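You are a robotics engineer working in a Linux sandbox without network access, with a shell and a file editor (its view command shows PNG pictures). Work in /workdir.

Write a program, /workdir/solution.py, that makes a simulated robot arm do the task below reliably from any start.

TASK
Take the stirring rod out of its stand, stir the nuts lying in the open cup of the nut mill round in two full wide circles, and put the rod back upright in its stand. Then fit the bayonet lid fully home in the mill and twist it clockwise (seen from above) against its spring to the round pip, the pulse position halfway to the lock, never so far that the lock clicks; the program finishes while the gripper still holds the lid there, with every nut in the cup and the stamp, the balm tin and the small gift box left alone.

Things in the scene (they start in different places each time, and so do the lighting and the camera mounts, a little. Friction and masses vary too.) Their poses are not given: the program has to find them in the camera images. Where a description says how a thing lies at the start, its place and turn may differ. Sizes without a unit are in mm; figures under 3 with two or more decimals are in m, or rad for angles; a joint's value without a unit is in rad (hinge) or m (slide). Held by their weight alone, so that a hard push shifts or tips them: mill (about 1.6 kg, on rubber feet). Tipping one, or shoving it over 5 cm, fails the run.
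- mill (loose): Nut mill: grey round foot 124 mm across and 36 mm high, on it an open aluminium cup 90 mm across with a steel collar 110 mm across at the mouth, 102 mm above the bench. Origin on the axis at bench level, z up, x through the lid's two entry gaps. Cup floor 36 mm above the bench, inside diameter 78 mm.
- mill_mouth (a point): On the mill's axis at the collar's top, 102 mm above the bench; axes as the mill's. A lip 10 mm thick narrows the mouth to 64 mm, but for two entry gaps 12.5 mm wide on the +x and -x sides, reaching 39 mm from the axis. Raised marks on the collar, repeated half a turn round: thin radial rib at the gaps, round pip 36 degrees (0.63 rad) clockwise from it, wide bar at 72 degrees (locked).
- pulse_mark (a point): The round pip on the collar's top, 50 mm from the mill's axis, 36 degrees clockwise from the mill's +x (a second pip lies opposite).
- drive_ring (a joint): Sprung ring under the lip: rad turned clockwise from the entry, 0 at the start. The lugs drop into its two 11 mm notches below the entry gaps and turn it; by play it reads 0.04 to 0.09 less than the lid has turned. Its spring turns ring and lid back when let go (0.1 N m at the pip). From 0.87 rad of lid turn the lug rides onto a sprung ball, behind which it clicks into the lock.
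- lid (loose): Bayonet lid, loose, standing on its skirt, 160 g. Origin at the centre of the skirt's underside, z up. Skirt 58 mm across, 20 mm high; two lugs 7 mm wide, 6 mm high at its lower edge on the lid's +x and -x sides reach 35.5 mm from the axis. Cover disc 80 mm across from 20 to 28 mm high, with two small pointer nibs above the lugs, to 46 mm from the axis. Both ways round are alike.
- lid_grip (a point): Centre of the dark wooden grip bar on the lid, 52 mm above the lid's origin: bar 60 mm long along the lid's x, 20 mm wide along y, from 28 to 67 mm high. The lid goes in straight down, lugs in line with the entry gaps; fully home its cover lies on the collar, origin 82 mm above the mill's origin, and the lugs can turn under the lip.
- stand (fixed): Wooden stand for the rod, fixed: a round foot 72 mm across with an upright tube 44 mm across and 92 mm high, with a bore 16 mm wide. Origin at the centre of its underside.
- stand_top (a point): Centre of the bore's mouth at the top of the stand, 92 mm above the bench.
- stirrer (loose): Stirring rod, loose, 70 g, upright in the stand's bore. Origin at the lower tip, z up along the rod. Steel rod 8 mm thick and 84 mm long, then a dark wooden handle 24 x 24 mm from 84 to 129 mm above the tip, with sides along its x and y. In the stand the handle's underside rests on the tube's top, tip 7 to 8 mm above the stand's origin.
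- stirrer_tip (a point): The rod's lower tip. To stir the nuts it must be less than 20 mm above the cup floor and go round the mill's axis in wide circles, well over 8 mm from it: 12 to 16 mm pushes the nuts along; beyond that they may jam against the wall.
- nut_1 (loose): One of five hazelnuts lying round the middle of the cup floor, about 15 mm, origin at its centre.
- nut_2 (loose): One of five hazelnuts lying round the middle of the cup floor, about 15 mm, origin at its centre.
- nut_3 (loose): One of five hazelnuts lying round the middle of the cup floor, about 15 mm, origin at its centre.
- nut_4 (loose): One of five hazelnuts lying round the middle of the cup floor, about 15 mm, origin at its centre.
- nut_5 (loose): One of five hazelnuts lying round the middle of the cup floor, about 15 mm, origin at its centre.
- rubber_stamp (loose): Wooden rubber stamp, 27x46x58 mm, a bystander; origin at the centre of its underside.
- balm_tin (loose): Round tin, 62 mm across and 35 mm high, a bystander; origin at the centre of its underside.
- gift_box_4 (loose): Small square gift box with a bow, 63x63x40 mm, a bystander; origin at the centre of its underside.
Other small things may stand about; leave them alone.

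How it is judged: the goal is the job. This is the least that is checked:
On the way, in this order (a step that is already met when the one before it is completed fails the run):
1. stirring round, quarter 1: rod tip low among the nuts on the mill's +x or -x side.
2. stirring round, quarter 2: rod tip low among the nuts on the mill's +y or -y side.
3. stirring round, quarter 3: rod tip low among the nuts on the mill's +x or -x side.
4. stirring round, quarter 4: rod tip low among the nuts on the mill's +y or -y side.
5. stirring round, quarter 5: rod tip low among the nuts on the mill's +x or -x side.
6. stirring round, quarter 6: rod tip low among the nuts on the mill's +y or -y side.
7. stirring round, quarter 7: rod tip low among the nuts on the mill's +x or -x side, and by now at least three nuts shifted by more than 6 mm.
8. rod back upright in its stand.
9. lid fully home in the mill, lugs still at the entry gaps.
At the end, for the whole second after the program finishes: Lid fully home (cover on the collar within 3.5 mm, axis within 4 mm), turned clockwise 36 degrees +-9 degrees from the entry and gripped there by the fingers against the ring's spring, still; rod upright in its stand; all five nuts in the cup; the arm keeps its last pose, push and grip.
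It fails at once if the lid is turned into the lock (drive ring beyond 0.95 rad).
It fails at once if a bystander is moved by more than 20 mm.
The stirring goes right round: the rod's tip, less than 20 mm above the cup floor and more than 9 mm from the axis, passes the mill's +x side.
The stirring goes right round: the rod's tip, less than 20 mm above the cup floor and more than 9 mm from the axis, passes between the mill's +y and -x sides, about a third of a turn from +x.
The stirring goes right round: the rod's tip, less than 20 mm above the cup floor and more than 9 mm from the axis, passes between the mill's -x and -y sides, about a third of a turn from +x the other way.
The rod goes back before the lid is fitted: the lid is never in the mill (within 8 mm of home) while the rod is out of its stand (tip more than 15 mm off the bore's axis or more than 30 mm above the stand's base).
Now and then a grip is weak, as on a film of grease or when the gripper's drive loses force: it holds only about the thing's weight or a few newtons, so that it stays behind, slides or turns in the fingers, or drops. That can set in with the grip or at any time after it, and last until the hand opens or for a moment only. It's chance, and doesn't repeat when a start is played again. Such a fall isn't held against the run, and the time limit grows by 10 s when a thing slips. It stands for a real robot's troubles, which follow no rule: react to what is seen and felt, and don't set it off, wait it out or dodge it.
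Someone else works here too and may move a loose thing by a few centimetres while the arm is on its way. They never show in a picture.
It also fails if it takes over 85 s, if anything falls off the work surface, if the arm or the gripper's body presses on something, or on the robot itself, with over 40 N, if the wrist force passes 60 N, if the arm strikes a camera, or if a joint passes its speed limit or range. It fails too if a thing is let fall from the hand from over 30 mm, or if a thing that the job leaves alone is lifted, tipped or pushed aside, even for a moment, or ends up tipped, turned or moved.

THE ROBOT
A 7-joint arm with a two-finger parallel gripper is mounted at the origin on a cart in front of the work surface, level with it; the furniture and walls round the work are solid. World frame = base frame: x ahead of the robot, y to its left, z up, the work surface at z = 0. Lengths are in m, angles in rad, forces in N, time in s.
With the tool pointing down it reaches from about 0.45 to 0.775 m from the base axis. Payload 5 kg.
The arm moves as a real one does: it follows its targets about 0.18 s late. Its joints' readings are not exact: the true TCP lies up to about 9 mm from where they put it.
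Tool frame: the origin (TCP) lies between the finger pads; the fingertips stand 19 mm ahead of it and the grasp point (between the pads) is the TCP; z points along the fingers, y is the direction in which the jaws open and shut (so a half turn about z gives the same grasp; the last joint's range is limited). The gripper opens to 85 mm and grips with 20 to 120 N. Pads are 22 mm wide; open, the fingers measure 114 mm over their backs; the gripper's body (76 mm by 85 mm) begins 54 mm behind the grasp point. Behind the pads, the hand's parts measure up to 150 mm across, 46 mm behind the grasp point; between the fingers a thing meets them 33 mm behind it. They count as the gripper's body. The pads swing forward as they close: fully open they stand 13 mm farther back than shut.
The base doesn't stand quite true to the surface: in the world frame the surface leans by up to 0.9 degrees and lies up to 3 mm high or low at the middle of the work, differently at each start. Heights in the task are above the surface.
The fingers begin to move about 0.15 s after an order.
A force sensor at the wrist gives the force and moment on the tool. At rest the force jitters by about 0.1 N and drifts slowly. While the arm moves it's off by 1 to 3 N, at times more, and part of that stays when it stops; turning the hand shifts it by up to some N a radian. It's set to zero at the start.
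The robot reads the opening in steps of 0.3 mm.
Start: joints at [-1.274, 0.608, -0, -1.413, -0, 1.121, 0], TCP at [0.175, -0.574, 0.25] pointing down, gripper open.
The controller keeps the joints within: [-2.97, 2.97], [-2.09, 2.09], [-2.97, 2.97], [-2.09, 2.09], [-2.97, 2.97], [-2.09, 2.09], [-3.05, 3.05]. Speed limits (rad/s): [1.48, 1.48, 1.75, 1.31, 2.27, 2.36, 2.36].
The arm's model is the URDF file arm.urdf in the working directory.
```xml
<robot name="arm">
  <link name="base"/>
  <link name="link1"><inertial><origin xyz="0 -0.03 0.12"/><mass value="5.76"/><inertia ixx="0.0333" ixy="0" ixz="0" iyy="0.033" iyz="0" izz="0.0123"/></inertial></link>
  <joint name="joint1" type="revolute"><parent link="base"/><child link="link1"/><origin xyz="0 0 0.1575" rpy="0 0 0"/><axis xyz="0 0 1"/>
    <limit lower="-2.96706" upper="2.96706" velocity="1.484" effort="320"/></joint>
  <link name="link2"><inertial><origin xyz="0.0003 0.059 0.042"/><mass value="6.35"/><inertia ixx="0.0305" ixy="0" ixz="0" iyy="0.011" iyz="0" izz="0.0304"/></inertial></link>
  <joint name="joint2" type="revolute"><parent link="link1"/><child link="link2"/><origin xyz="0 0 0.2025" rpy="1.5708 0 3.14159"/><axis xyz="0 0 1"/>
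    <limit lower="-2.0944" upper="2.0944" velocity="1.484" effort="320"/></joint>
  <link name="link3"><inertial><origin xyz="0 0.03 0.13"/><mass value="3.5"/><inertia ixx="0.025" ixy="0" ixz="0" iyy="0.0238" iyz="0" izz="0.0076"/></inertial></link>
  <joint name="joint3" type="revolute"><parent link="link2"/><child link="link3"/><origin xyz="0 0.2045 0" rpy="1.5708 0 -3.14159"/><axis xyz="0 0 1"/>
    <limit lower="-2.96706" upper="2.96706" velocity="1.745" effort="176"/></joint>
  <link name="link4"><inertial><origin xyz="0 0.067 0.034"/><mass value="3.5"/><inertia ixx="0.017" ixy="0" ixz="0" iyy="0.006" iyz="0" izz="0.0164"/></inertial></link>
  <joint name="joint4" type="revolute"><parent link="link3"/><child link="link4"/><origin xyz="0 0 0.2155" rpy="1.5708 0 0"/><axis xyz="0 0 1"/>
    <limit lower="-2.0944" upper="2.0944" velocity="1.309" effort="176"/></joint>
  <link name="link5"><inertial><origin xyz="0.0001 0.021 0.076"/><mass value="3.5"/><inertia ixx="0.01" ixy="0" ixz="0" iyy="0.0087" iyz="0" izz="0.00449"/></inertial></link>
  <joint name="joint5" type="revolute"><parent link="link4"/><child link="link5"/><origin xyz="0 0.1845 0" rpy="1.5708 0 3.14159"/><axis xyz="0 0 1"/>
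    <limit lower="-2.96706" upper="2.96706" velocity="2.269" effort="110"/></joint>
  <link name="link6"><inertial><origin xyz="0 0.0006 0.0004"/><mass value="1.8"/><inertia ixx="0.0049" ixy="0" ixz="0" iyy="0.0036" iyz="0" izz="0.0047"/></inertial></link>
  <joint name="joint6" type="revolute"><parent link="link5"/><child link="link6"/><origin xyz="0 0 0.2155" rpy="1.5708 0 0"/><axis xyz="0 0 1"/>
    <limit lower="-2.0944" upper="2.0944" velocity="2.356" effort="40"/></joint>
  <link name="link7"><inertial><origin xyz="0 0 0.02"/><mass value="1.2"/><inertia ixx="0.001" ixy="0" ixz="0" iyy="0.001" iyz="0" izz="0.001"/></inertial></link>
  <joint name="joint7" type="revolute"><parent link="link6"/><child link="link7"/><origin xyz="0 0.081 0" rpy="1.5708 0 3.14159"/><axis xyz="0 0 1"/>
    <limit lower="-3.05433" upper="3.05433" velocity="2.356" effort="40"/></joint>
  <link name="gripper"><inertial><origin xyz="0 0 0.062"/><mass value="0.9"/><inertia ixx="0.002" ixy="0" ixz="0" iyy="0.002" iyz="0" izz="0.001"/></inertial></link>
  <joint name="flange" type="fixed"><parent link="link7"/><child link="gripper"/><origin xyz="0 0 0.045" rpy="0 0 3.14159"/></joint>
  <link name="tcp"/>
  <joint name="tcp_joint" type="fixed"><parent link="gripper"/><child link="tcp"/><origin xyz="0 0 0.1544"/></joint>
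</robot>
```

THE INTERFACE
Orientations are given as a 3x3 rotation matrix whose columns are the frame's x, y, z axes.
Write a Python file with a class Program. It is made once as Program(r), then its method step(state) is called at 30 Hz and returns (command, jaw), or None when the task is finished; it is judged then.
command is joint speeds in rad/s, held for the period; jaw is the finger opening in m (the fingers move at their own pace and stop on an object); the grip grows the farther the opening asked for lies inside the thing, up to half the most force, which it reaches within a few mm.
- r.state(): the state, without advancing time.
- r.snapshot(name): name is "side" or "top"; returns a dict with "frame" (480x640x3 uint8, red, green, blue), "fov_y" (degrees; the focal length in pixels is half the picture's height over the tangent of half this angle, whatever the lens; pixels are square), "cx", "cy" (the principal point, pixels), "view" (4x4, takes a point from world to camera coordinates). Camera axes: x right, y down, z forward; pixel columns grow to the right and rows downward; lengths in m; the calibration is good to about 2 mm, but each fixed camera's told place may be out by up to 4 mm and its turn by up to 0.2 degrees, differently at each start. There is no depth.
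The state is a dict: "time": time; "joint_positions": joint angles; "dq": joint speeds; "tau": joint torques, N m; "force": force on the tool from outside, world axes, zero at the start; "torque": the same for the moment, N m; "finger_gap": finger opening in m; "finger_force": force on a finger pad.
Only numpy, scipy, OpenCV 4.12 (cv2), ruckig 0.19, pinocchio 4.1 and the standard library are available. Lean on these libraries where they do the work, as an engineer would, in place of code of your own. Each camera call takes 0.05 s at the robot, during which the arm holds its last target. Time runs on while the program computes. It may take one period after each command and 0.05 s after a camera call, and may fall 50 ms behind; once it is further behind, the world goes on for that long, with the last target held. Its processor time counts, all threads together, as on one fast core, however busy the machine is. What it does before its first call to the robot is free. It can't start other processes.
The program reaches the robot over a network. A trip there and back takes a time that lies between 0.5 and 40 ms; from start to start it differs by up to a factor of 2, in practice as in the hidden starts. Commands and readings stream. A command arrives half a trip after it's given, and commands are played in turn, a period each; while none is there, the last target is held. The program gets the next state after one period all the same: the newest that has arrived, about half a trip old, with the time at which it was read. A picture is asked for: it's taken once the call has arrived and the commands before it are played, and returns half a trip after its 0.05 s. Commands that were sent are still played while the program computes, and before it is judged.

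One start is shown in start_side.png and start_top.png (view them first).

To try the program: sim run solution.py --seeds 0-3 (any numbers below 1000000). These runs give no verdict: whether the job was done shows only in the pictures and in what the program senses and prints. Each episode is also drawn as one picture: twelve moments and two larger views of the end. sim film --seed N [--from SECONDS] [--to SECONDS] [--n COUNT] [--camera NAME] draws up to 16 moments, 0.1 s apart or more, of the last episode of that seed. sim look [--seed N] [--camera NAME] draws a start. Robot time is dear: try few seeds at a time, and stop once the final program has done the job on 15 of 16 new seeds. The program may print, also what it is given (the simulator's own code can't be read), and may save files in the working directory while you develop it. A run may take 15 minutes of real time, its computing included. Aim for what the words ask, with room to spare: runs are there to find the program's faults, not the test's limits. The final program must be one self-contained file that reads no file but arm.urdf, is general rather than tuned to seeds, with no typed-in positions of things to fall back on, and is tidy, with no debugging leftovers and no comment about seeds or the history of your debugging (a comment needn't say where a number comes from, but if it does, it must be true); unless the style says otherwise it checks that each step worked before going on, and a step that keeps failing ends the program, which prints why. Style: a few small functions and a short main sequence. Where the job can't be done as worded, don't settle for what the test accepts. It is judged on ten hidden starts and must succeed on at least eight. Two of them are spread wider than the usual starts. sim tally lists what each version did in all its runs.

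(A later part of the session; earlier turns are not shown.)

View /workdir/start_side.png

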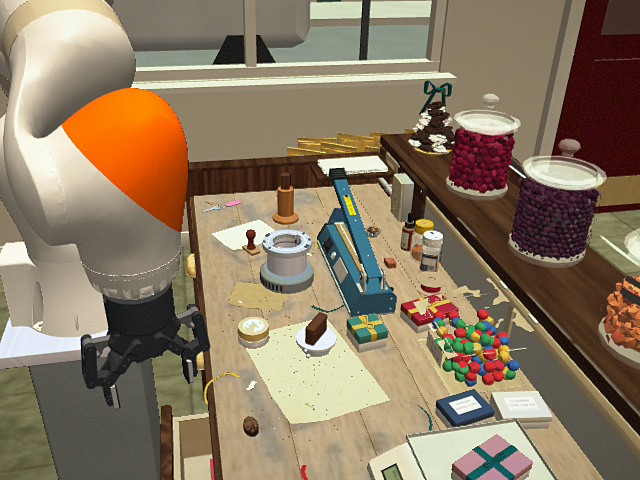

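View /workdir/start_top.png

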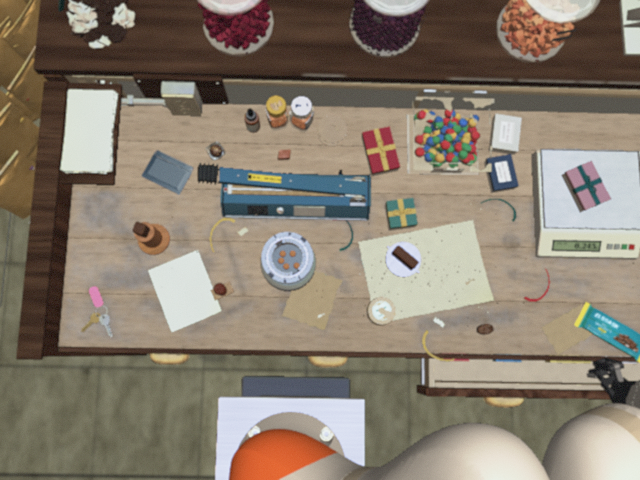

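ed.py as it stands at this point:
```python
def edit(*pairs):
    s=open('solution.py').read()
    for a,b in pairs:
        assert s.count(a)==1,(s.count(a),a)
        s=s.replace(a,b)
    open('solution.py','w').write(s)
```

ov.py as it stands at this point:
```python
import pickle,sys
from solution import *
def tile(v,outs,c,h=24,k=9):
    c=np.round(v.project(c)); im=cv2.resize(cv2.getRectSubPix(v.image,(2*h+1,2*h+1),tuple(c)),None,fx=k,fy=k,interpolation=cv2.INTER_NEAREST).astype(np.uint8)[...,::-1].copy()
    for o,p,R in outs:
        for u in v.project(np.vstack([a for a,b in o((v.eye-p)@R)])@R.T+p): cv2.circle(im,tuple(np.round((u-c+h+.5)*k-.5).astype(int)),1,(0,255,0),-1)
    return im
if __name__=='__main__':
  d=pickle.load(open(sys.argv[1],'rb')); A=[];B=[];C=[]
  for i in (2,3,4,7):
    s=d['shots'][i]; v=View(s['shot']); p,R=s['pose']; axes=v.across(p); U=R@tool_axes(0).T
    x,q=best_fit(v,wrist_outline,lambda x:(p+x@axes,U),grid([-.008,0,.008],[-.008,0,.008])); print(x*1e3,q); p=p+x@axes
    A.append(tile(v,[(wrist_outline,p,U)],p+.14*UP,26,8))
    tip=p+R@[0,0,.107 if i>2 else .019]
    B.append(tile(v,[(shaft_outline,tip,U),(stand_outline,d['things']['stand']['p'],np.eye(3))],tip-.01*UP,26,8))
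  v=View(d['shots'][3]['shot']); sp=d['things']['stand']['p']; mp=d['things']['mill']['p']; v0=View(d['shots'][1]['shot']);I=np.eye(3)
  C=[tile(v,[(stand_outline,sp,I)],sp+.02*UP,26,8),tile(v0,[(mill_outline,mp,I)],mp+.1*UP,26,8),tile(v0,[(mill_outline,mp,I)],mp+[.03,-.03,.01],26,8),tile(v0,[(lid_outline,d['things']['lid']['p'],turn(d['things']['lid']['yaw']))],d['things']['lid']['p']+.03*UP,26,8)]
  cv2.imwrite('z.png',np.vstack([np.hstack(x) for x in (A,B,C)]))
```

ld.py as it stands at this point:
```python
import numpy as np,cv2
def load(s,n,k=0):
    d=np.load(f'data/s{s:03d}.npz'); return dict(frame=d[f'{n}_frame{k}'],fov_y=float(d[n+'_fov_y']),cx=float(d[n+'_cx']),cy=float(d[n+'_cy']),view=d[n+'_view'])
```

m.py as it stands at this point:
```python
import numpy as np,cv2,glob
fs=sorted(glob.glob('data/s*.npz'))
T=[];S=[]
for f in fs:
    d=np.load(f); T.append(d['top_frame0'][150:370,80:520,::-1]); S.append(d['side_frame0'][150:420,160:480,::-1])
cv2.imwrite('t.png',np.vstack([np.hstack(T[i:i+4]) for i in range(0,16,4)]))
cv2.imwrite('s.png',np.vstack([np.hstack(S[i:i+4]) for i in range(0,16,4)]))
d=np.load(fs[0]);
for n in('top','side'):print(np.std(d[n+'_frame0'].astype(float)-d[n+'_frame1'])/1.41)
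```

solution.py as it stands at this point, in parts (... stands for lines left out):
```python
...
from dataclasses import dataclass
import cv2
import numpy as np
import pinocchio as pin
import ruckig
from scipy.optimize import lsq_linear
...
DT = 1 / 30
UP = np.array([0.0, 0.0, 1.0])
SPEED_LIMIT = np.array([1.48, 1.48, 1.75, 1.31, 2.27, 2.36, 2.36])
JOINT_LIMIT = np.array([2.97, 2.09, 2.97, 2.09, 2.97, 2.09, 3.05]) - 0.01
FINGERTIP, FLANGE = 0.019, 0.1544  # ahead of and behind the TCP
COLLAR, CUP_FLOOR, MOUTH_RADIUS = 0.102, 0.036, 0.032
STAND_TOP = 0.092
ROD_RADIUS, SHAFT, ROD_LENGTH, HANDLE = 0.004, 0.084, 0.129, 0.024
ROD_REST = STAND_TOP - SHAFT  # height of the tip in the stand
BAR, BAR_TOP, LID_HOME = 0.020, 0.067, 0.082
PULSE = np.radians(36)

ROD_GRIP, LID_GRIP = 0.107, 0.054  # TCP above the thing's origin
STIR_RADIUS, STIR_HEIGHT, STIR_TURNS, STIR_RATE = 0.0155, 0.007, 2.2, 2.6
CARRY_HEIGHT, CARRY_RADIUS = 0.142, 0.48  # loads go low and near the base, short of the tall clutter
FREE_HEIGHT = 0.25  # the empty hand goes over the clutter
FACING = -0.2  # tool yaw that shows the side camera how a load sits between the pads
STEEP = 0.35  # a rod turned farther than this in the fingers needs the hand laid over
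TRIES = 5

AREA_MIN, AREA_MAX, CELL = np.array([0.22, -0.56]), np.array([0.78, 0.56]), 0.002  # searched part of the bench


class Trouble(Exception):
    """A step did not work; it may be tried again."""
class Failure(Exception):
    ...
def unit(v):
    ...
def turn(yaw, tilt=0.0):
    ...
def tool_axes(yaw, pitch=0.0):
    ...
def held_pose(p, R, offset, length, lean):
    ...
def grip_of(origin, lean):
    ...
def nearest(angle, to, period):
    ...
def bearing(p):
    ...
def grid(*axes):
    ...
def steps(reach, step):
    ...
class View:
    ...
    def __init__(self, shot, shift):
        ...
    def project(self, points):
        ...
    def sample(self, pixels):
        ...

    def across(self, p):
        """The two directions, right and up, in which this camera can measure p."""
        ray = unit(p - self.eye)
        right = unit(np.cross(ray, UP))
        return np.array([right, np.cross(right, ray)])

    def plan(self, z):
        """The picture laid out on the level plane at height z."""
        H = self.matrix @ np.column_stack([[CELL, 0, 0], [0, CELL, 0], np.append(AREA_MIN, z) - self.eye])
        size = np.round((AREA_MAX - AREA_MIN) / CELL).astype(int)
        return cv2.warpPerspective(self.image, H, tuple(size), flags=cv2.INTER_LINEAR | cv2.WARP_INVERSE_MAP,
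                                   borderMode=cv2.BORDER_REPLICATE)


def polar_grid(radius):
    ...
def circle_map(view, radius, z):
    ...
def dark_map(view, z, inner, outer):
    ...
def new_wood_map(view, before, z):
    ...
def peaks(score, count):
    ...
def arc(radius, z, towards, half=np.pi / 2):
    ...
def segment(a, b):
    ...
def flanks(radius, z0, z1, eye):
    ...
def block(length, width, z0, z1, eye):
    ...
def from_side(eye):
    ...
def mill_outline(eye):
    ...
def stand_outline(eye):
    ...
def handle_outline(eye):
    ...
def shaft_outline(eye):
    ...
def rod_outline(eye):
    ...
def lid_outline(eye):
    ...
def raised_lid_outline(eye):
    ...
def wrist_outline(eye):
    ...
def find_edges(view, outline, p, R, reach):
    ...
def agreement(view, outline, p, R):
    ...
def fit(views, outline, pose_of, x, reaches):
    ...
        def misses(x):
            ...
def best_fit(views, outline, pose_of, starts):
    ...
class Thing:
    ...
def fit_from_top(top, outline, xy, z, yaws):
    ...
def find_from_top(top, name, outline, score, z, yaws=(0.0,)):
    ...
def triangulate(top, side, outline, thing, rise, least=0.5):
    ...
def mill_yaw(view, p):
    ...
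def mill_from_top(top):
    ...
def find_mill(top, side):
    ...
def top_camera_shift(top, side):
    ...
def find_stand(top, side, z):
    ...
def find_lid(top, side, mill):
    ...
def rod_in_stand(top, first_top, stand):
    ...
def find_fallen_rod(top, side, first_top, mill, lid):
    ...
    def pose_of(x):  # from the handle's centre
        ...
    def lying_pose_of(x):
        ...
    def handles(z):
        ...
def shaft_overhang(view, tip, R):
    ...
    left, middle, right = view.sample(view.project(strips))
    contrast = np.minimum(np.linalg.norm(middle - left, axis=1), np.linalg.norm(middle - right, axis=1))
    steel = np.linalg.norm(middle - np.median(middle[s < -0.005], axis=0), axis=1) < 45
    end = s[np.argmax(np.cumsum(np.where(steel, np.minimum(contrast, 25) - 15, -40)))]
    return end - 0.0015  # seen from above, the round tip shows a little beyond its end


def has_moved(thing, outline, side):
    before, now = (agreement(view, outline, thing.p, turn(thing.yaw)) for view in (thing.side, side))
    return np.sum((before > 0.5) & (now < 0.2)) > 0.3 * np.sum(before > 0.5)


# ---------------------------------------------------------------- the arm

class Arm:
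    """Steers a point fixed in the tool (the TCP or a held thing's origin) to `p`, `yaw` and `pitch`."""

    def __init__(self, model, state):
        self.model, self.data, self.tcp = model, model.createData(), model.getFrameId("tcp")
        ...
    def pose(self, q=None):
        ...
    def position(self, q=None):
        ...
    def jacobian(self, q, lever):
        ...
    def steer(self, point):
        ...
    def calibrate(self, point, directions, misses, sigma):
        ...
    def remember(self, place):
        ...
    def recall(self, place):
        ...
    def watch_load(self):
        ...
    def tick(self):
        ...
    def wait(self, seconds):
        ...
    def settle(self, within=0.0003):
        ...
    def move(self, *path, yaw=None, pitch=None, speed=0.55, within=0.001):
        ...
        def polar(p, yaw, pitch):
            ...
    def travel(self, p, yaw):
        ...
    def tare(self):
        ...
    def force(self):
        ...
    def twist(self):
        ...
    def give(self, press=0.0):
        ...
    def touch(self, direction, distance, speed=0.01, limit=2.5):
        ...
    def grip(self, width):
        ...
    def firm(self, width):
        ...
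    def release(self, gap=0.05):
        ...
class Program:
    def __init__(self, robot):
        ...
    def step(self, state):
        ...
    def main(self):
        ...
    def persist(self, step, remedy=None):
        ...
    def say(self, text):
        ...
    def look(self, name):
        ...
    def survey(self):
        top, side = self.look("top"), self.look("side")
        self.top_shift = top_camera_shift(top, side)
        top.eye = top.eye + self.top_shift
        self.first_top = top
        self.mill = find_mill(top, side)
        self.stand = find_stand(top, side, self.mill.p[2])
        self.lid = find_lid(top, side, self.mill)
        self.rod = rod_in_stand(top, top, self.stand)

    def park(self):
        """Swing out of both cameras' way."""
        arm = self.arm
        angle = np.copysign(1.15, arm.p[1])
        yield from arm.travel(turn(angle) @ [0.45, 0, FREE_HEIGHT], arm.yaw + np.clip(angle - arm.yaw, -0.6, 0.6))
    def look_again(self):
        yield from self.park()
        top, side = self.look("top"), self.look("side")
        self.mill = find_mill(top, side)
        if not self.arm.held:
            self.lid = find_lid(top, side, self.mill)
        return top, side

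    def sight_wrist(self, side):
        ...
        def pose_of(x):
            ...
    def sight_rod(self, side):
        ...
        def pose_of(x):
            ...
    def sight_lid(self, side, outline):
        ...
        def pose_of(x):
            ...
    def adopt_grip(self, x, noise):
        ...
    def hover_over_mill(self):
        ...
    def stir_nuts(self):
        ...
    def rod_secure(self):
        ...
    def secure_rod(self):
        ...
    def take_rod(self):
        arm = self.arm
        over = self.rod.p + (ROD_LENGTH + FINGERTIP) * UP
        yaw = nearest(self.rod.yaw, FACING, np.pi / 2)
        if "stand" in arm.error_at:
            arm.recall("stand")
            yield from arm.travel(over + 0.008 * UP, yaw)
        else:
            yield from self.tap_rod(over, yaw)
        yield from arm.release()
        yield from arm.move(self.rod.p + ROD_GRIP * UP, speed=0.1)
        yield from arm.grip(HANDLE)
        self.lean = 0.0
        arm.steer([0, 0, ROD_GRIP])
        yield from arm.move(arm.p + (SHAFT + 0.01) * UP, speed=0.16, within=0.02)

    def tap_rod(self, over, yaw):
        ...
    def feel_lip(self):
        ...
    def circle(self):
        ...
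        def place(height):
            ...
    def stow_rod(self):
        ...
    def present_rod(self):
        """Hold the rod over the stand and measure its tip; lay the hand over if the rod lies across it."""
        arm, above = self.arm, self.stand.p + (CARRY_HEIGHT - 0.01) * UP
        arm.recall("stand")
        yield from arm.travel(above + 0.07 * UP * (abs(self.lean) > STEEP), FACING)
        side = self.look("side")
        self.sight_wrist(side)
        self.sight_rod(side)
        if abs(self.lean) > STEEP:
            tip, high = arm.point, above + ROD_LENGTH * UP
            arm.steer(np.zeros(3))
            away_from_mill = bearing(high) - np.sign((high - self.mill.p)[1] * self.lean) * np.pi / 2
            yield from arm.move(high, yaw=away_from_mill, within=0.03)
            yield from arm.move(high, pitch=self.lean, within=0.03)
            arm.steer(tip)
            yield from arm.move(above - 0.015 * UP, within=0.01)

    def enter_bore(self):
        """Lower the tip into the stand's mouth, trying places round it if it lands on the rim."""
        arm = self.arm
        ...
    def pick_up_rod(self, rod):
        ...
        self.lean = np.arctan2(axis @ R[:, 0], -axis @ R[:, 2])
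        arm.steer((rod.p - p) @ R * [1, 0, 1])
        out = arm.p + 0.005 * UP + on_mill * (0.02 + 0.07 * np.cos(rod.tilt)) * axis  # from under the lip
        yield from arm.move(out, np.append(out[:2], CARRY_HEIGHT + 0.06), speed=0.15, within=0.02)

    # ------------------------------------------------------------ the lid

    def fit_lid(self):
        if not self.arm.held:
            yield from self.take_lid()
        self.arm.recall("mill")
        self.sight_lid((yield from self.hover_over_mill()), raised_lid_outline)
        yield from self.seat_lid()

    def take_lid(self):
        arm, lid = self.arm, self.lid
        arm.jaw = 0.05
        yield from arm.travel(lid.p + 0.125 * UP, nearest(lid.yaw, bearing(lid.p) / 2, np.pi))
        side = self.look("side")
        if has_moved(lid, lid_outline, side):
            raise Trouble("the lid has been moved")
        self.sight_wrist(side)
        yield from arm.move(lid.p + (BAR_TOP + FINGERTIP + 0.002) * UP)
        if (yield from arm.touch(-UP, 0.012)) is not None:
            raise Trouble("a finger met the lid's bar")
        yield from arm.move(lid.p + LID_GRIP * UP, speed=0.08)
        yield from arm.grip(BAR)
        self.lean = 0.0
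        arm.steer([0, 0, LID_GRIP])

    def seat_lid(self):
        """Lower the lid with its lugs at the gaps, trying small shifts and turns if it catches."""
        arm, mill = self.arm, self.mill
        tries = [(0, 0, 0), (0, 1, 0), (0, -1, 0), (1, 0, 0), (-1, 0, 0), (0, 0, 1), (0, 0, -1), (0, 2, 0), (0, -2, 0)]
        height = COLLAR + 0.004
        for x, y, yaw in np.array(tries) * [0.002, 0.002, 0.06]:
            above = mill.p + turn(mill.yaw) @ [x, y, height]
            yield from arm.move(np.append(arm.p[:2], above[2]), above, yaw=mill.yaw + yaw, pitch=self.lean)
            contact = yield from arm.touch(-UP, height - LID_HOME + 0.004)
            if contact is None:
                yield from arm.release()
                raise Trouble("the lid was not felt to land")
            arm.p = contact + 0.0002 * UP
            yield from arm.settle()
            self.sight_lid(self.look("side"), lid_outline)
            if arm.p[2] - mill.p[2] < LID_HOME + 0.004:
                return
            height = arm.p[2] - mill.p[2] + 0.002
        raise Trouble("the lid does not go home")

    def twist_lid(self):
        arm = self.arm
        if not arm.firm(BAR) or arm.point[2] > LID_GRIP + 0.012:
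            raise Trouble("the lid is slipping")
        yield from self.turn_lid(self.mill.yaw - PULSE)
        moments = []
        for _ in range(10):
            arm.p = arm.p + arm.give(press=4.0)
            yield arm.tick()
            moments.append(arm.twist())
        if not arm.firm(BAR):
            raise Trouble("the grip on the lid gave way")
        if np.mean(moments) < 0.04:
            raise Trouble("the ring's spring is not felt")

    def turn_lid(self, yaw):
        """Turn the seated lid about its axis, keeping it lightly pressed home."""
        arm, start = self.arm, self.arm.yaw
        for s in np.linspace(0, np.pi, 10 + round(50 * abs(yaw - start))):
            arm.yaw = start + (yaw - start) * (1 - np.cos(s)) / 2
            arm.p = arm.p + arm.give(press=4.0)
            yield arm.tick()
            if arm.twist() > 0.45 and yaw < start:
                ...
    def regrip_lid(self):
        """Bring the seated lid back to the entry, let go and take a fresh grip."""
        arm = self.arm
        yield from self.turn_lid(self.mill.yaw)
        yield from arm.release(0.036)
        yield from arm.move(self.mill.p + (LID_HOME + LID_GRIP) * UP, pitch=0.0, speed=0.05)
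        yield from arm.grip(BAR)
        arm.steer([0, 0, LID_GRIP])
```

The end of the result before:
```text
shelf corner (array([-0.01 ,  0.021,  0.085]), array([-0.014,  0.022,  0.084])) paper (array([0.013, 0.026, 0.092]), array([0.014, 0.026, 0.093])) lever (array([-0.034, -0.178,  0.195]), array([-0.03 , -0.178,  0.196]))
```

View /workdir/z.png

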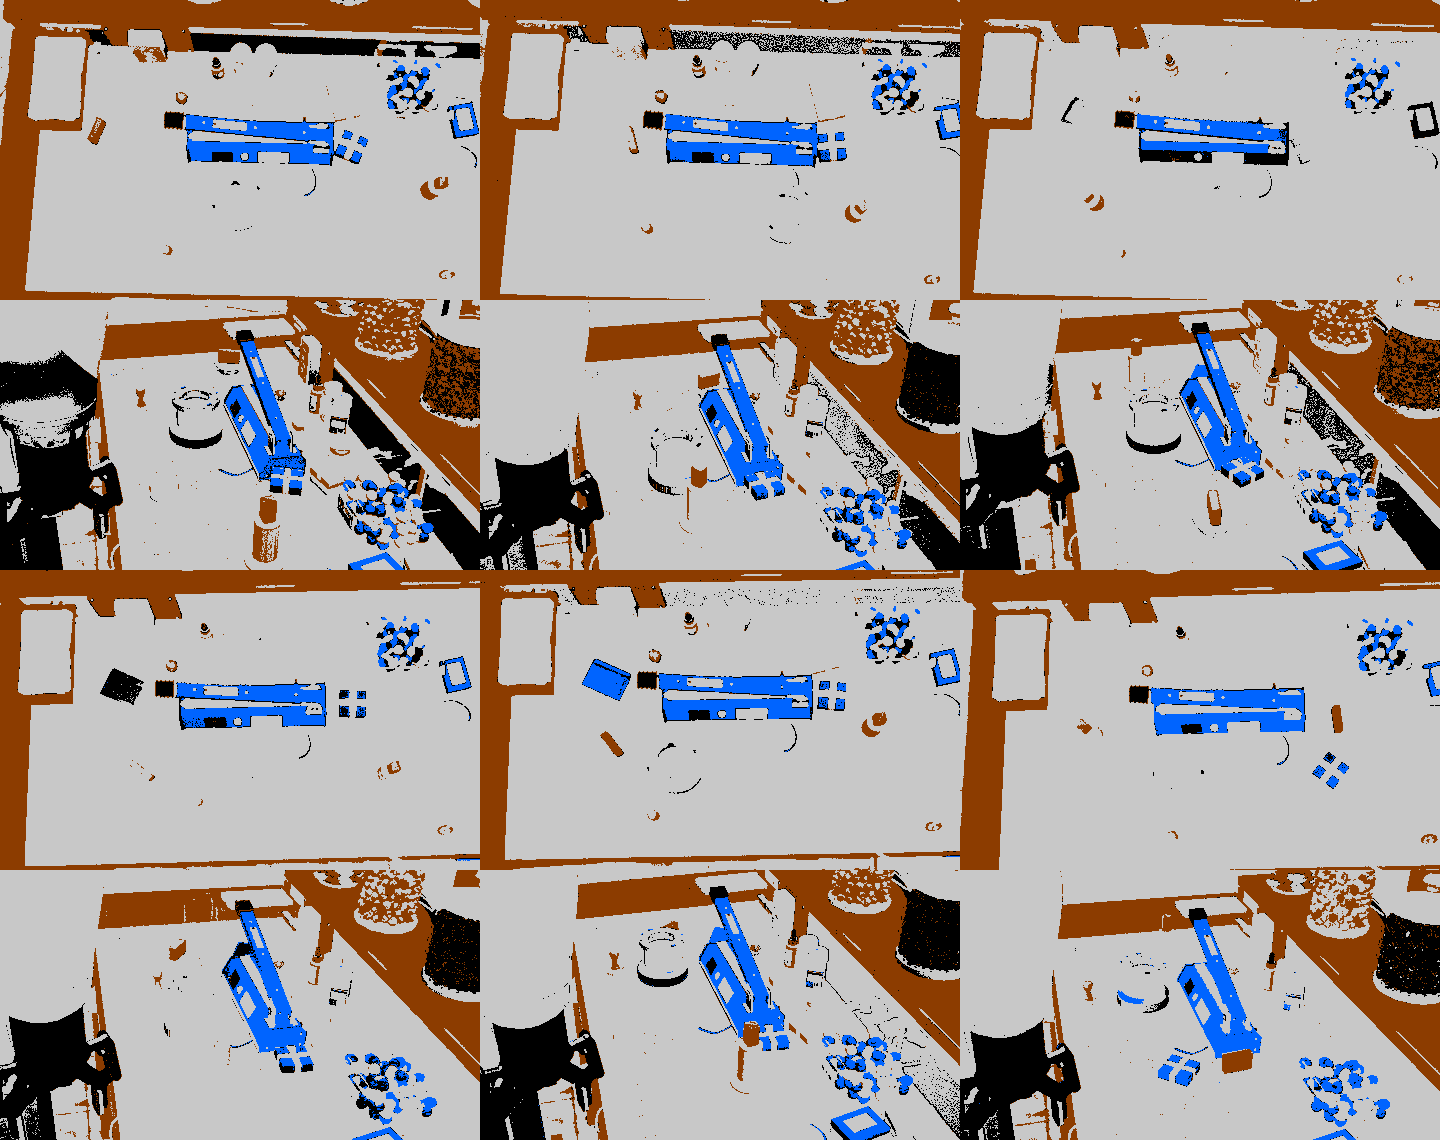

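```bash
cd /workdir; cp solution.py v2_solution.py; python - <<'E'
from ed import edit
s=open('solution.py').read()
a=s.index('    def fit_lid'); b=s.index('    def seat_lid')
s=s[:a]+'''    def fit_lid(self):
        arm = self.arm
        if not arm.held:
            yield from self.take_lid()
        arm.recall("mill")
        self.sight_lid((yield from self.hover_over_mill()), raised_lid_outline)
        if abs(self.lean) > STEEP:
            yield from self.set_lid_down()
            raise Trouble("the lid turned in the fingers")
        yield from self.seat_lid()

    def take_lid(self):
        arm = self.arm
        grasp = plan_lid_grasp(self.obstacles(), self.lid)
        cramped = grasp is not None
        grasp = grasp or plain_lid_grasp(self.lid)
        above, near, _ = grasp.path()
        arm.jaw = grasp.opening
        yield from arm.travel(above if cramped else near, grasp.yaw)
        side = self.look("side")
        if has_moved(self.lid, lid_outline, side):
            raise Trouble("the lid has been moved")
        self.sight_wrist(side)
        if cramped:
            yield from arm.move(above, above, near, pitch=grasp.pitch, speed=0.2)
        over_bar = (self.lid.p[2] + BAR_TOP + FINGERTIP + 0.002 + 0.012 * cramped - grasp.p[2]) / grasp.back[2]
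        yield from arm.move(grasp.p + over_bar * grasp.back)
        if (yield from arm.touch(-grasp.back, over_bar if cramped else 0.012)) is not None:
            yield from arm.move(near, above, speed=0.2)
            raise Trouble("the hand met something on its way to the lid")
        yield from arm.move(grasp.p, speed=0.08)
        yield from arm.grip(grasp.width)
        if cramped:
            yield from self.draw_lid_out(grasp)
        self.lean = 0.0
        arm.steer([0, 0, LID_GRIP])

    def draw_lid_out(self, grasp):
        """Carry the lid just above the bench into the open, and grip it there across its bar."""
        arm, start = self.arm, self.arm.p
        shift = plan_way_out(self.obstacles(), self.lid, grasp)
        yield from arm.move(start + 0.006 * UP, within=0.002)
        yield from arm.move(start + shift + 0.006 * UP, speed=0.08)
        yield from arm.touch(-UP, 0.01)
        yield from arm.release(grasp.opening)
        self.lid = Thing(self.lid.p + shift, self.lid.yaw)
        plain = plain_lid_grasp(self.lid)
        over = plain.p + 0.042 * UP
        yield from arm.move(np.append(arm.p[:2], over[2]), over, yaw=plain.yaw, pitch=0.0)
        yield from arm.release(plain.opening)
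        yield from arm.move(plain.p, speed=0.04)
        yield from arm.grip(BAR)

    def set_lid_down(self):
        """Put a crooked lid back where it stood; it comes down on its skirt's edge and settles when let go."""
        arm = self.arm
        yield from arm.travel(self.lid.p + (0.04 * abs(np.sin(self.lean)) + 0.01) * UP, self.grasp_yaw(self.lid))
        yield from arm.touch(-UP, 0.03)
        yield from arm.release()

'''.replace("self.grasp_yaw(self.lid)","plain_lid_grasp(self.lid).yaw")+s[b:]
a=s.index('# ---------------------------------------------------------------- the arm')
s=s[:a]+'''# ---------------------------------------------------------------- room for the hand

def dark_shades(view):
    """A picture of where the view is much darker than the bench: black or blue, and brown."""
    bench = np.median(view.plan(0.0)[::8, ::8], axis=(0, 1))
    red, blue = view.image[..., 0] / bench[0], view.image[..., 2] / bench[2]
    return (np.dstack([blue > 1.1 * red, blue <= 1.1 * red]) & (red < 0.6)[..., None]).astype(np.uint8)


def find_clutter(top, side, stand, lid):
    """Points that show the same dark shade in both pictures: the furniture, tools and dark bystanders."""
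    from_above, from_aside = dark_shades(top), dark_shades(side)
    for thing, half_x, half_y, height in ((stand, 0.026, 0.026, 0.14), (lid, 0.033, 0.013, BAR_TOP)):
        corners = thing.p + grid([-half_x, half_x], [-half_y, half_y], [0.02, height]) @ turn(thing.yaw).T
        cv2.fillConvexPoly(from_above, cv2.convexHull(np.round(top.project(corners)).astype(np.int32)), (0, 0))
    _, labels, stats, _ = cv2.connectedComponentsWithStats(from_above.max(2))
    large = from_above * (stats[labels, cv2.CC_STAT_AREA] > 250)[..., None]  # small things are not tall
    points = []
    for z in stand.p[2] + np.arange(0.02, FREE_HEIGHT - 0.02, 0.005):
        both = top.plan(z, large if z > 0.07 else from_above) & side.plan(z, from_aside)
        rows, columns = np.nonzero(both[::2, ::2].any(2))
        points.append(np.column_stack([AREA_MIN + 2 * CELL * np.column_stack([columns, rows]), z + 0 * rows]))
    return np.vstack(points)


def clearance(points, parts, path, R):
    """Least gap between the points and a body moved along a path. Its parts are rounded boxes,
    each (half size in x, half size in y, radius added to those, lowest z, highest z)."""
    places = np.vstack([np.linspace(a, b, 2 + int(np.linalg.norm(b - a) / 0.015)) for a, b in zip(path, path[1:])])
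    points = points[np.linalg.norm(points[:, :2] - places[:, :2].mean(0), axis=1) < 0.2]
    x, y, z = np.moveaxis((points @ R).astype(np.float32) - (places @ R).astype(np.float32)[:, None], -1, 0)
    gaps = []
    for half_x, half_y, radius, low, high in parts:
        dx, dy = np.abs(x) - half_x, np.abs(y) - half_y
        across = np.hypot(np.maximum(dx, 0), np.maximum(dy, 0)) + np.minimum(np.maximum(dx, dy), 0) - radius
        gaps.append(np.maximum(across, np.maximum(low - z, z - high)).min(initial=0.1))
    return min(gaps)


@dataclass
class Grasp:
    p: np.ndarray
    yaw: float
    width: float
    opening: float
    pitch: float = 0.0

    @property
    def back(self):
        return -tool_axes(self.yaw, self.pitch)[:, 2]

    def path(self):
        """Straight down, and the last stretch along the fingers."""
        near = self.p + 0.07 * self.back
        return [np.append(near[:2], max(FREE_HEIGHT, near[2])), near, self.p]

    def room(self, points, path=None):
        """The hand's clearance on its way; very low if a tilt puts the wrist too near the shoulder."""
        path = path or self.path()
        if self.pitch and min(np.linalg.norm(p + 0.28 * self.back - 0.36 * UP) for p in path) < 0.415:
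            return -1.0
        gap = self.opening
        hand = [(0.011, gap / 2 + 0.014, 0, -0.025, FINGERTIP), (0.018, gap / 2 + 0.028, 0, -0.046, -0.02),
                (0.020, 0.06 + 0.18 * gap, 0, -0.1, -0.046), (0, 0.005, 0.038, -0.16, -0.054),
                (0, 0, 0.055, -0.21, -0.16), (0, 0, 0.075, -0.35, -0.21)]
        return clearance(points, hand, path, tool_axes(self.yaw, self.pitch))


def plan_rod_grasp(points, rod):
    """The grasp that faces the side camera or, if that is cramped, the one with most room."""
    face = nearest(rod.yaw, FACING, np.pi / 2)
    grasps = [Grasp(rod.p + ROD_GRIP * UP, nearest(face + quarter + extra, bearing(rod.p) / 2, np.pi), HANDLE, 0.05)
              for extra in (0, 0.3, -0.3) for quarter in (0, np.pi / 2)]
    return grasps[0] if grasps[0].room(points) > 2 * ROOM else max(grasps, key=lambda g: min(g.room(points), 2 * ROOM))


def plain_lid_grasp(lid):
    return Grasp(lid.p + LID_GRIP * UP, nearest(lid.yaw, bearing(lid.p) / 2, np.pi), BAR, 0.05)


def room_for_lid(points, path):
    return clearance(points, [(0, 0, 0.042, 0.0, 0.028), (0, 0, 0.03, 0.028, BAR_TOP)], path, np.eye(3))


def room_to_lift(points, lid):
    return min(plain_lid_grasp(lid).room(points), room_for_lid(points[points[:, 2] > lid.p[2] + 0.065],
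                                                               [lid.p, lid.p + CARRY_HEIGHT * UP]))


def plan_lid_grasp(points, lid):
    """None if the lid can be lifted straight out. Else a grasp for drawing it out: high on the bar,
    across it or along it, off centre and tilted as far as is needed to keep clear."""
    if room_to_lift(points, lid) > ROOM:
        return None
    grasps = []
    for quarter, width, opening, reach in ((0, BAR, 0.044, 0.018), (np.pi / 2, 0.060, 0.082, 0.005)):
        yaw = nearest(lid.yaw + quarter, bearing(lid.p), np.pi)
        for side, pitch in grid([-1, 1], [0.0, 0.25, 0.5, 0.75]):
            grasps.append(Grasp(lid.p + turn(yaw) @ [-side * reach, 0, LID_GRIP + 0.006], yaw, width, opening, side * pitch))
    return max(grasps, key=lambda g: min(g.room(points), 2 * ROOM) - 0.004 * abs(g.pitch))


def plan_way_out(points, lid, grasp):
    """The level shift that brings the lid, held by this grasp, into the open with most room."""
    def merit(shift):
        there = Thing(lid.p + shift, lid.yaw)
        on_way = min(grasp.room(points, [grasp.p + 0.2 * shift, grasp.p + shift, grasp.p + shift + 0.04 * UP]),
                     room_for_lid(points, [lid.p + 0.2 * shift, there.p]))
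        reachable = 0.43 < np.linalg.norm(there.p[:2]) < 0.74
        return reachable + min(on_way, 2 * ROOM) + min(room_to_lift(points, there), 4 * ROOM)

    return max((turn(bearing(-lid.p) + angle) @ [0.07, 0, 0] for angle in (0, 0.5, -0.5, 1, -1, 1.6, -1.6)), key=merit)


'''+s[a:]
open('solution.py','w').write(s)
edit(
('''    def plan(self, z):
        """The picture laid out on the level plane at height z."""''','''    def plan(self, z, image=None):
        """The picture, or an image made from it, laid out on the level plane at height z."""
        image = self.image if image is None else image'''),
('cv2.warpPerspective(self.image, H','cv2.warpPerspective(image, H'),
('STEEP = 0.35  # a rod turned farther than this in the fingers needs the hand laid over\n','STEEP = 0.1  # a load turned farther than this in the fingers is put down and gripped anew\nROOM = 0.006  # least clearance wanted round the hand\n'),
('''        self.rod = rod_in_stand(top, top, self.stand)
''','''        self.rod = rod_in_stand(top, top, self.stand)
        self.clutter = find_clutter(top, side, self.stand, self.lid)

    def obstacles(self):
        mill = [arc(radius, z, UP, np.pi)[0] for radius, z in ((0.062, 0.025), (0.045, 0.06), (0.055, 0.09), (0.055, COLLAR))]
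        return np.vstack([self.clutter, self.mill.p + np.vstack(mill)])
'''),
('''        yaw = nearest(self.rod.yaw, FACING, np.pi / 2)
''','''        yaw = plan_rod_grasp(self.obstacles(), self.rod).yaw
'''),
('''            yield from arm.move(above - 0.015 * UP, within=0.01)
''','''            yield from arm.move(above - 0.015 * UP, within=0.01)
        else:
            grasp = plan_rod_grasp(self.obstacles(), Thing(self.stand.p + ROD_REST * UP, FACING))
            yield from arm.move(above, yaw=grasp.yaw, within=0.01)
'''),
('''def has_moved(thing, outline, side):
''','''def has_moved(thing, outline, side):
    """Whether much of the outline that showed in the side picture has gone from its place."""
    if thing.side is None:
        return False
'''),
('''        self.mill = find_mill(top, side)
        if not self.arm.held:
''','''        self.mill = find_mill(top, side)
        if not self.arm.held:
'''),
('''        if not arm.firm(BAR) or arm.point[2] > LID_GRIP + 0.012:''','''        if not arm.firm(BAR) or arm.point[2] > LID_GRIP + 0.012 or self.lean:'''),
('''        yield from arm.grip(BAR)
        arm.steer([0, 0, LID_GRIP])
''','''        yield from arm.grip(BAR)
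        self.lean = 0.0
        arm.steer([0, 0, LID_GRIP])
'''),
('LID_HOME + 0.004:\n                return','LID_HOME + 0.004 + 0.03 * abs(self.lean):\n                return'),
)
E
cat > t14.py <<'E'
from ov import *; from ld import *; import glob,time
np.set_printoptions(precision=3,suppress=True); T=[]
for f in sorted(glob.glob('data/s*.npz')):
    s=int(f[6:9]); top,side=View(load(s,'top'),0.),View(load(s,'side'),0.); top.eye=top.eye+top_camera_shift(top,side)
    m=find_mill(top,side); st=find_stand(top,side,m.p[2]); l=find_lid(top,side,m); r=rod_in_stand(top,top,st); t=time.process_time()
    P=Program.__new__(Program); P.mill=m; P.clutter=find_clutter(top,side,st,l); pts=P.obstacles(); t1=time.process_time()
    g=plan_rod_grasp(pts,r); g0=Grasp(g.p,nearest(r.yaw,FACING,np.pi/2),HANDLE,.05); gl=plan_lid_grasp(pts,l); a,b=g0.room(pts),room_to_lift(pts,l); o=''
    if gl: sh=plan_way_out(pts,l,gl); o=f'{gl.p-l.p} yaw {gl.yaw:.2f} w {gl.width} pitch {gl.pitch} room {gl.room(pts):.3f} shift {sh} then {room_to_lift(pts,Thing(l.p+sh,l.yaw)):.3f}'
    if min(a,b)<.025: print(s,len(pts),st.p[:2],f'rod {a:.3f}->{g.room(pts):.3f} dyaw {g.yaw-g0.yaw:.2f}',l.p[:2],f'lid {b:.3f}',o,f'{t1-t:.2f} {time.process_time()-t1:.2f}')
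    if s in(101,129,132,116,10,6):
        H=np.zeros((280,140),np.uint8); q=pts[np.argsort(pts[:,2])]; ij=np.clip(np.round((q[:,:2]-AREA_MIN)/.004).astype(int),0,[139,279]); H[ij[:,1],ij[:,0]]=q[:,2]/.23*255
        im=cv2.applyColorMap(H,cv2.COLORMAP_TURBO)
        for x in (st,l): cv2.circle(im,tuple(((x.p[:2]-AREA_MIN)/.004).astype(int)),10,(255,255,255),1)
        T.append(cv2.resize(np.ascontiguousarray(im.transpose(1,0,2)[::-1,::-1]),None,fx=2.2,fy=2.2,interpolation=0))
cv2.imwrite('z.png',np.vstack([np.hstack(T[:3]),np.hstack(T[3:])]))
E
python t14.py
```

View /workdir/z.png

```text
0 84543 [ 0.454 -0.359] rod 0.100->0.100 dyaw 0.00 [0.543 0.272] lid 0.017  0.25 0.06
1 96370 [ 0.533 -0.293] rod 0.010->0.034 dyaw -1.57 [0.501 0.279] lid 0.006 [-0.014 -0.011  0.06 ] yaw 0.65 w 0.02 pitch 0.0 room 0.023 shift [-0.062  0.033  0.   ] then 0.048 0.22 0.84
2 99347 [0.433 0.324] rod 0.072->0.072 dyaw 0.00 [ 0.592 -0.258] lid -0.006 [-0.018  0.001  0.06 ] yaw -0.07 w 0.02 pitch 0.25 room 0.027 shift [-0.058 -0.039  0.   ] then 0.010 0.17 0.97
3 104315 [ 0.482 -0.386] rod 0.019->0.019 dyaw 0.00 [0.42  0.291] lid 0.071  0.17 0.03
5 120173 [ 0.486 -0.417] rod -0.014->0.016 dyaw -1.57 [0.49  0.296] lid 0.043  0.17 0.08
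7 91671 [ 0.367 -0.203] rod 0.057->0.057 dyaw 0.00 [0.605 0.324] lid 0.002 [-0.003 -0.018  0.06 ] yaw 1.39 w 0.02 pitch 0.0 room 0.023 shift [-0.062 -0.033  0.   ] then 0.042 0.17 0.70
9 101362 [0.36  0.356] rod 0.050->0.050 dyaw -0.00 [ 0.499 -0.222] lid -0.009 [-0.009 -0.016  0.06 ] yaw 1.07 w 0.02 pitch 0.25 room 0.028 shift [-0.07  -0.006  0.   ] then 0.041 0.17 0.79
12 101503 [ 0.324 -0.379] rod 0.038->0.038 dyaw -0.00 [0.478 0.398] lid 0.016  0.17 0.09
15 102043 [0.553 0.319] rod 0.018->0.018 dyaw 0.00 [ 0.576 -0.363] lid -0.007 [-0.004  0.002  0.06 ] yaw -0.49 w 0.06 pitch 0.25 room 0.024 shift [-0.059  0.037  0.   ] then 0.033 0.19 0.57
101 102019 [ 0.494 -0.389] rod 0.010->0.036 dyaw -1.57 [0.607 0.373] lid -0.038 [-0.002 -0.005  0.06 ] yaw 1.25 w 0.06 pitch 0.5 room 0.004 shift [-0.07  -0.004  0.   ] then 0.001 0.21 1.12
103 94332 [0.378 0.235] rod 0.059->0.059 dyaw 0.00 [ 0.559 -0.302] lid 0.002 [-0.01   0.015  0.06 ] yaw -0.95 w 0.02 pitch 0.0 room 0.017 shift [-0.062  0.033  0.   ] then 0.030 0.17 0.67
104 98203 [ 0.493 -0.36 ] rod 0.075->0.075 dyaw 0.00 [0.512 0.366] lid 0.004 [-0.007 -0.017  0.06 ] yaw 1.19 w 0.02 pitch 0.0 room 0.022 shift [-0.057 -0.041  0.   ] then 0.066 0.17 1.16
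105 94868 [ 0.446 -0.267] rod 0.076->0.076 dyaw 0.00 [0.583 0.324] lid 0.001 [ 0.009 -0.016  0.06 ] yaw -1.05 w 0.02 pitch -0.0 room 0.014 shift [-0.061 -0.034  0.   ] then 0.037 0.17 0.72
106 111400 [0.457 0.407] rod 0.010->0.036 dyaw 1.57 [ 0.356 -0.242] lid 0.037  0.18 0.26
109 89909 [ 0.433 -0.415] rod 0.014->0.014 dyaw -0.00 [0.546 0.362] lid -0.017 [-0.    -0.018  0.06 ] yaw 1.55 w 0.02 pitch 0.25 room 0.013 shift [-0.058 -0.039  0.   ] then 0.029 0.16 0.72
110 80274 [0.553 0.296] rod 0.001->0.030 dyaw 1.57 [ 0.571 -0.24 ] lid 0.006 [-0.     0.005  0.06 ] yaw -1.49 w 0.06 pitch 0.0 room 0.017 shift [-0.025 -0.065  0.   ] then 0.028 0.16 0.75
111 92939 [0.385 0.357] rod 0.051->0.051 dyaw 0.00 [ 0.325 -0.337] lid 0.016  0.17 0.06
112 88887 [ 0.488 -0.331] rod 0.086->0.086 dyaw 0.00 [0.391 0.274] lid 0.021  0.17 0.03
114 89539 [0.394 0.148] rod 0.032->0.032 dyaw 0.00 [ 0.421 -0.174] lid 0.015  0.17 0.08
119 92270 [ 0.389 -0.413] rod 0.086->0.086 dyaw 0.00 [0.58  0.364] lid -0.031 [-0.006 -0.017  0.06 ] yaw 1.22 w 0.02 pitch 0.25 room 0.012 shift [-0.059 -0.037  0.   ] then 0.033 0.16 0.75
124 117866 [0.521 0.342] rod 0.024->0.024 dyaw 0.00 [ 0.459 -0.375] lid 0.025  0.16 0.07
129 95907 [ 0.443 -0.253] rod 0.040->0.040 dyaw -0.00 [0.588 0.244] lid -0.019 [-0.001  0.005  0.06 ] yaw 1.87 w 0.06 pitch -0.25 room 0.018 shift [-0.058  0.04   0.   ] then 0.030 0.16 0.73
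132 86676 [0.563 0.233] rod -0.018->0.003 dyaw -1.57 [ 0.361 -0.352] lid 0.046  0.16 0.13
133 73612 [ 0.428 -0.369] rod 0.042->0.042 dyaw 0.00 [0.556 0.383] lid -0.014 [-0.01  -0.015  0.06 ] yaw 0.97 w 0.02 pitch 0.25 room 0.017 shift [-0.058 -0.04   0.   ] then 0.050 0.16 0.73
135 77963 [ 0.472 -0.404] rod 0.085->0.085 dyaw 0.00 [0.567 0.317] lid 0.010  0.16 0.05
136 101939 [ 0.39  -0.372] rod 0.061->0.061 dyaw 0.00 [0.506 0.292] lid 0.023  0.17 0.06
138 90290 [0.469 0.441] rod -0.001->0.015 dyaw 1.87 [ 0.457 -0.384] lid 0.069  0.17 0.23
140 88640 [0.537 0.39 ] rod 0.011->0.012 dyaw -0.30 [ 0.385 -0.193] lid 0.064  0.16 0.25
141 105853 [ 0.483 -0.416] rod 0.023->0.023 dyaw -0.00 [0.388 0.282] lid 0.064  0.17 0.03
143 93074 [ 0.589 -0.344] rod -0.004->0.002 dyaw -0.30 [0.471 0.333] lid 0.051  0.17 0.13
145 84624 [ 0.449 -0.322] rod 0.073->0.073 dyaw 0.00 [0.46  0.403] lid -0.002 [-0.001  0.005  0.06 ] yaw 1.84 w 0.06 pitch -0.0 room 0.025 shift [-0.053 -0.046  0.   ] then 0.044 0.17 0.84
146 108494 [ 0.466 -0.434] rod -0.020->-0.008 dyaw -1.57 [0.486 0.344] lid 0.051  0.19 0.12
```

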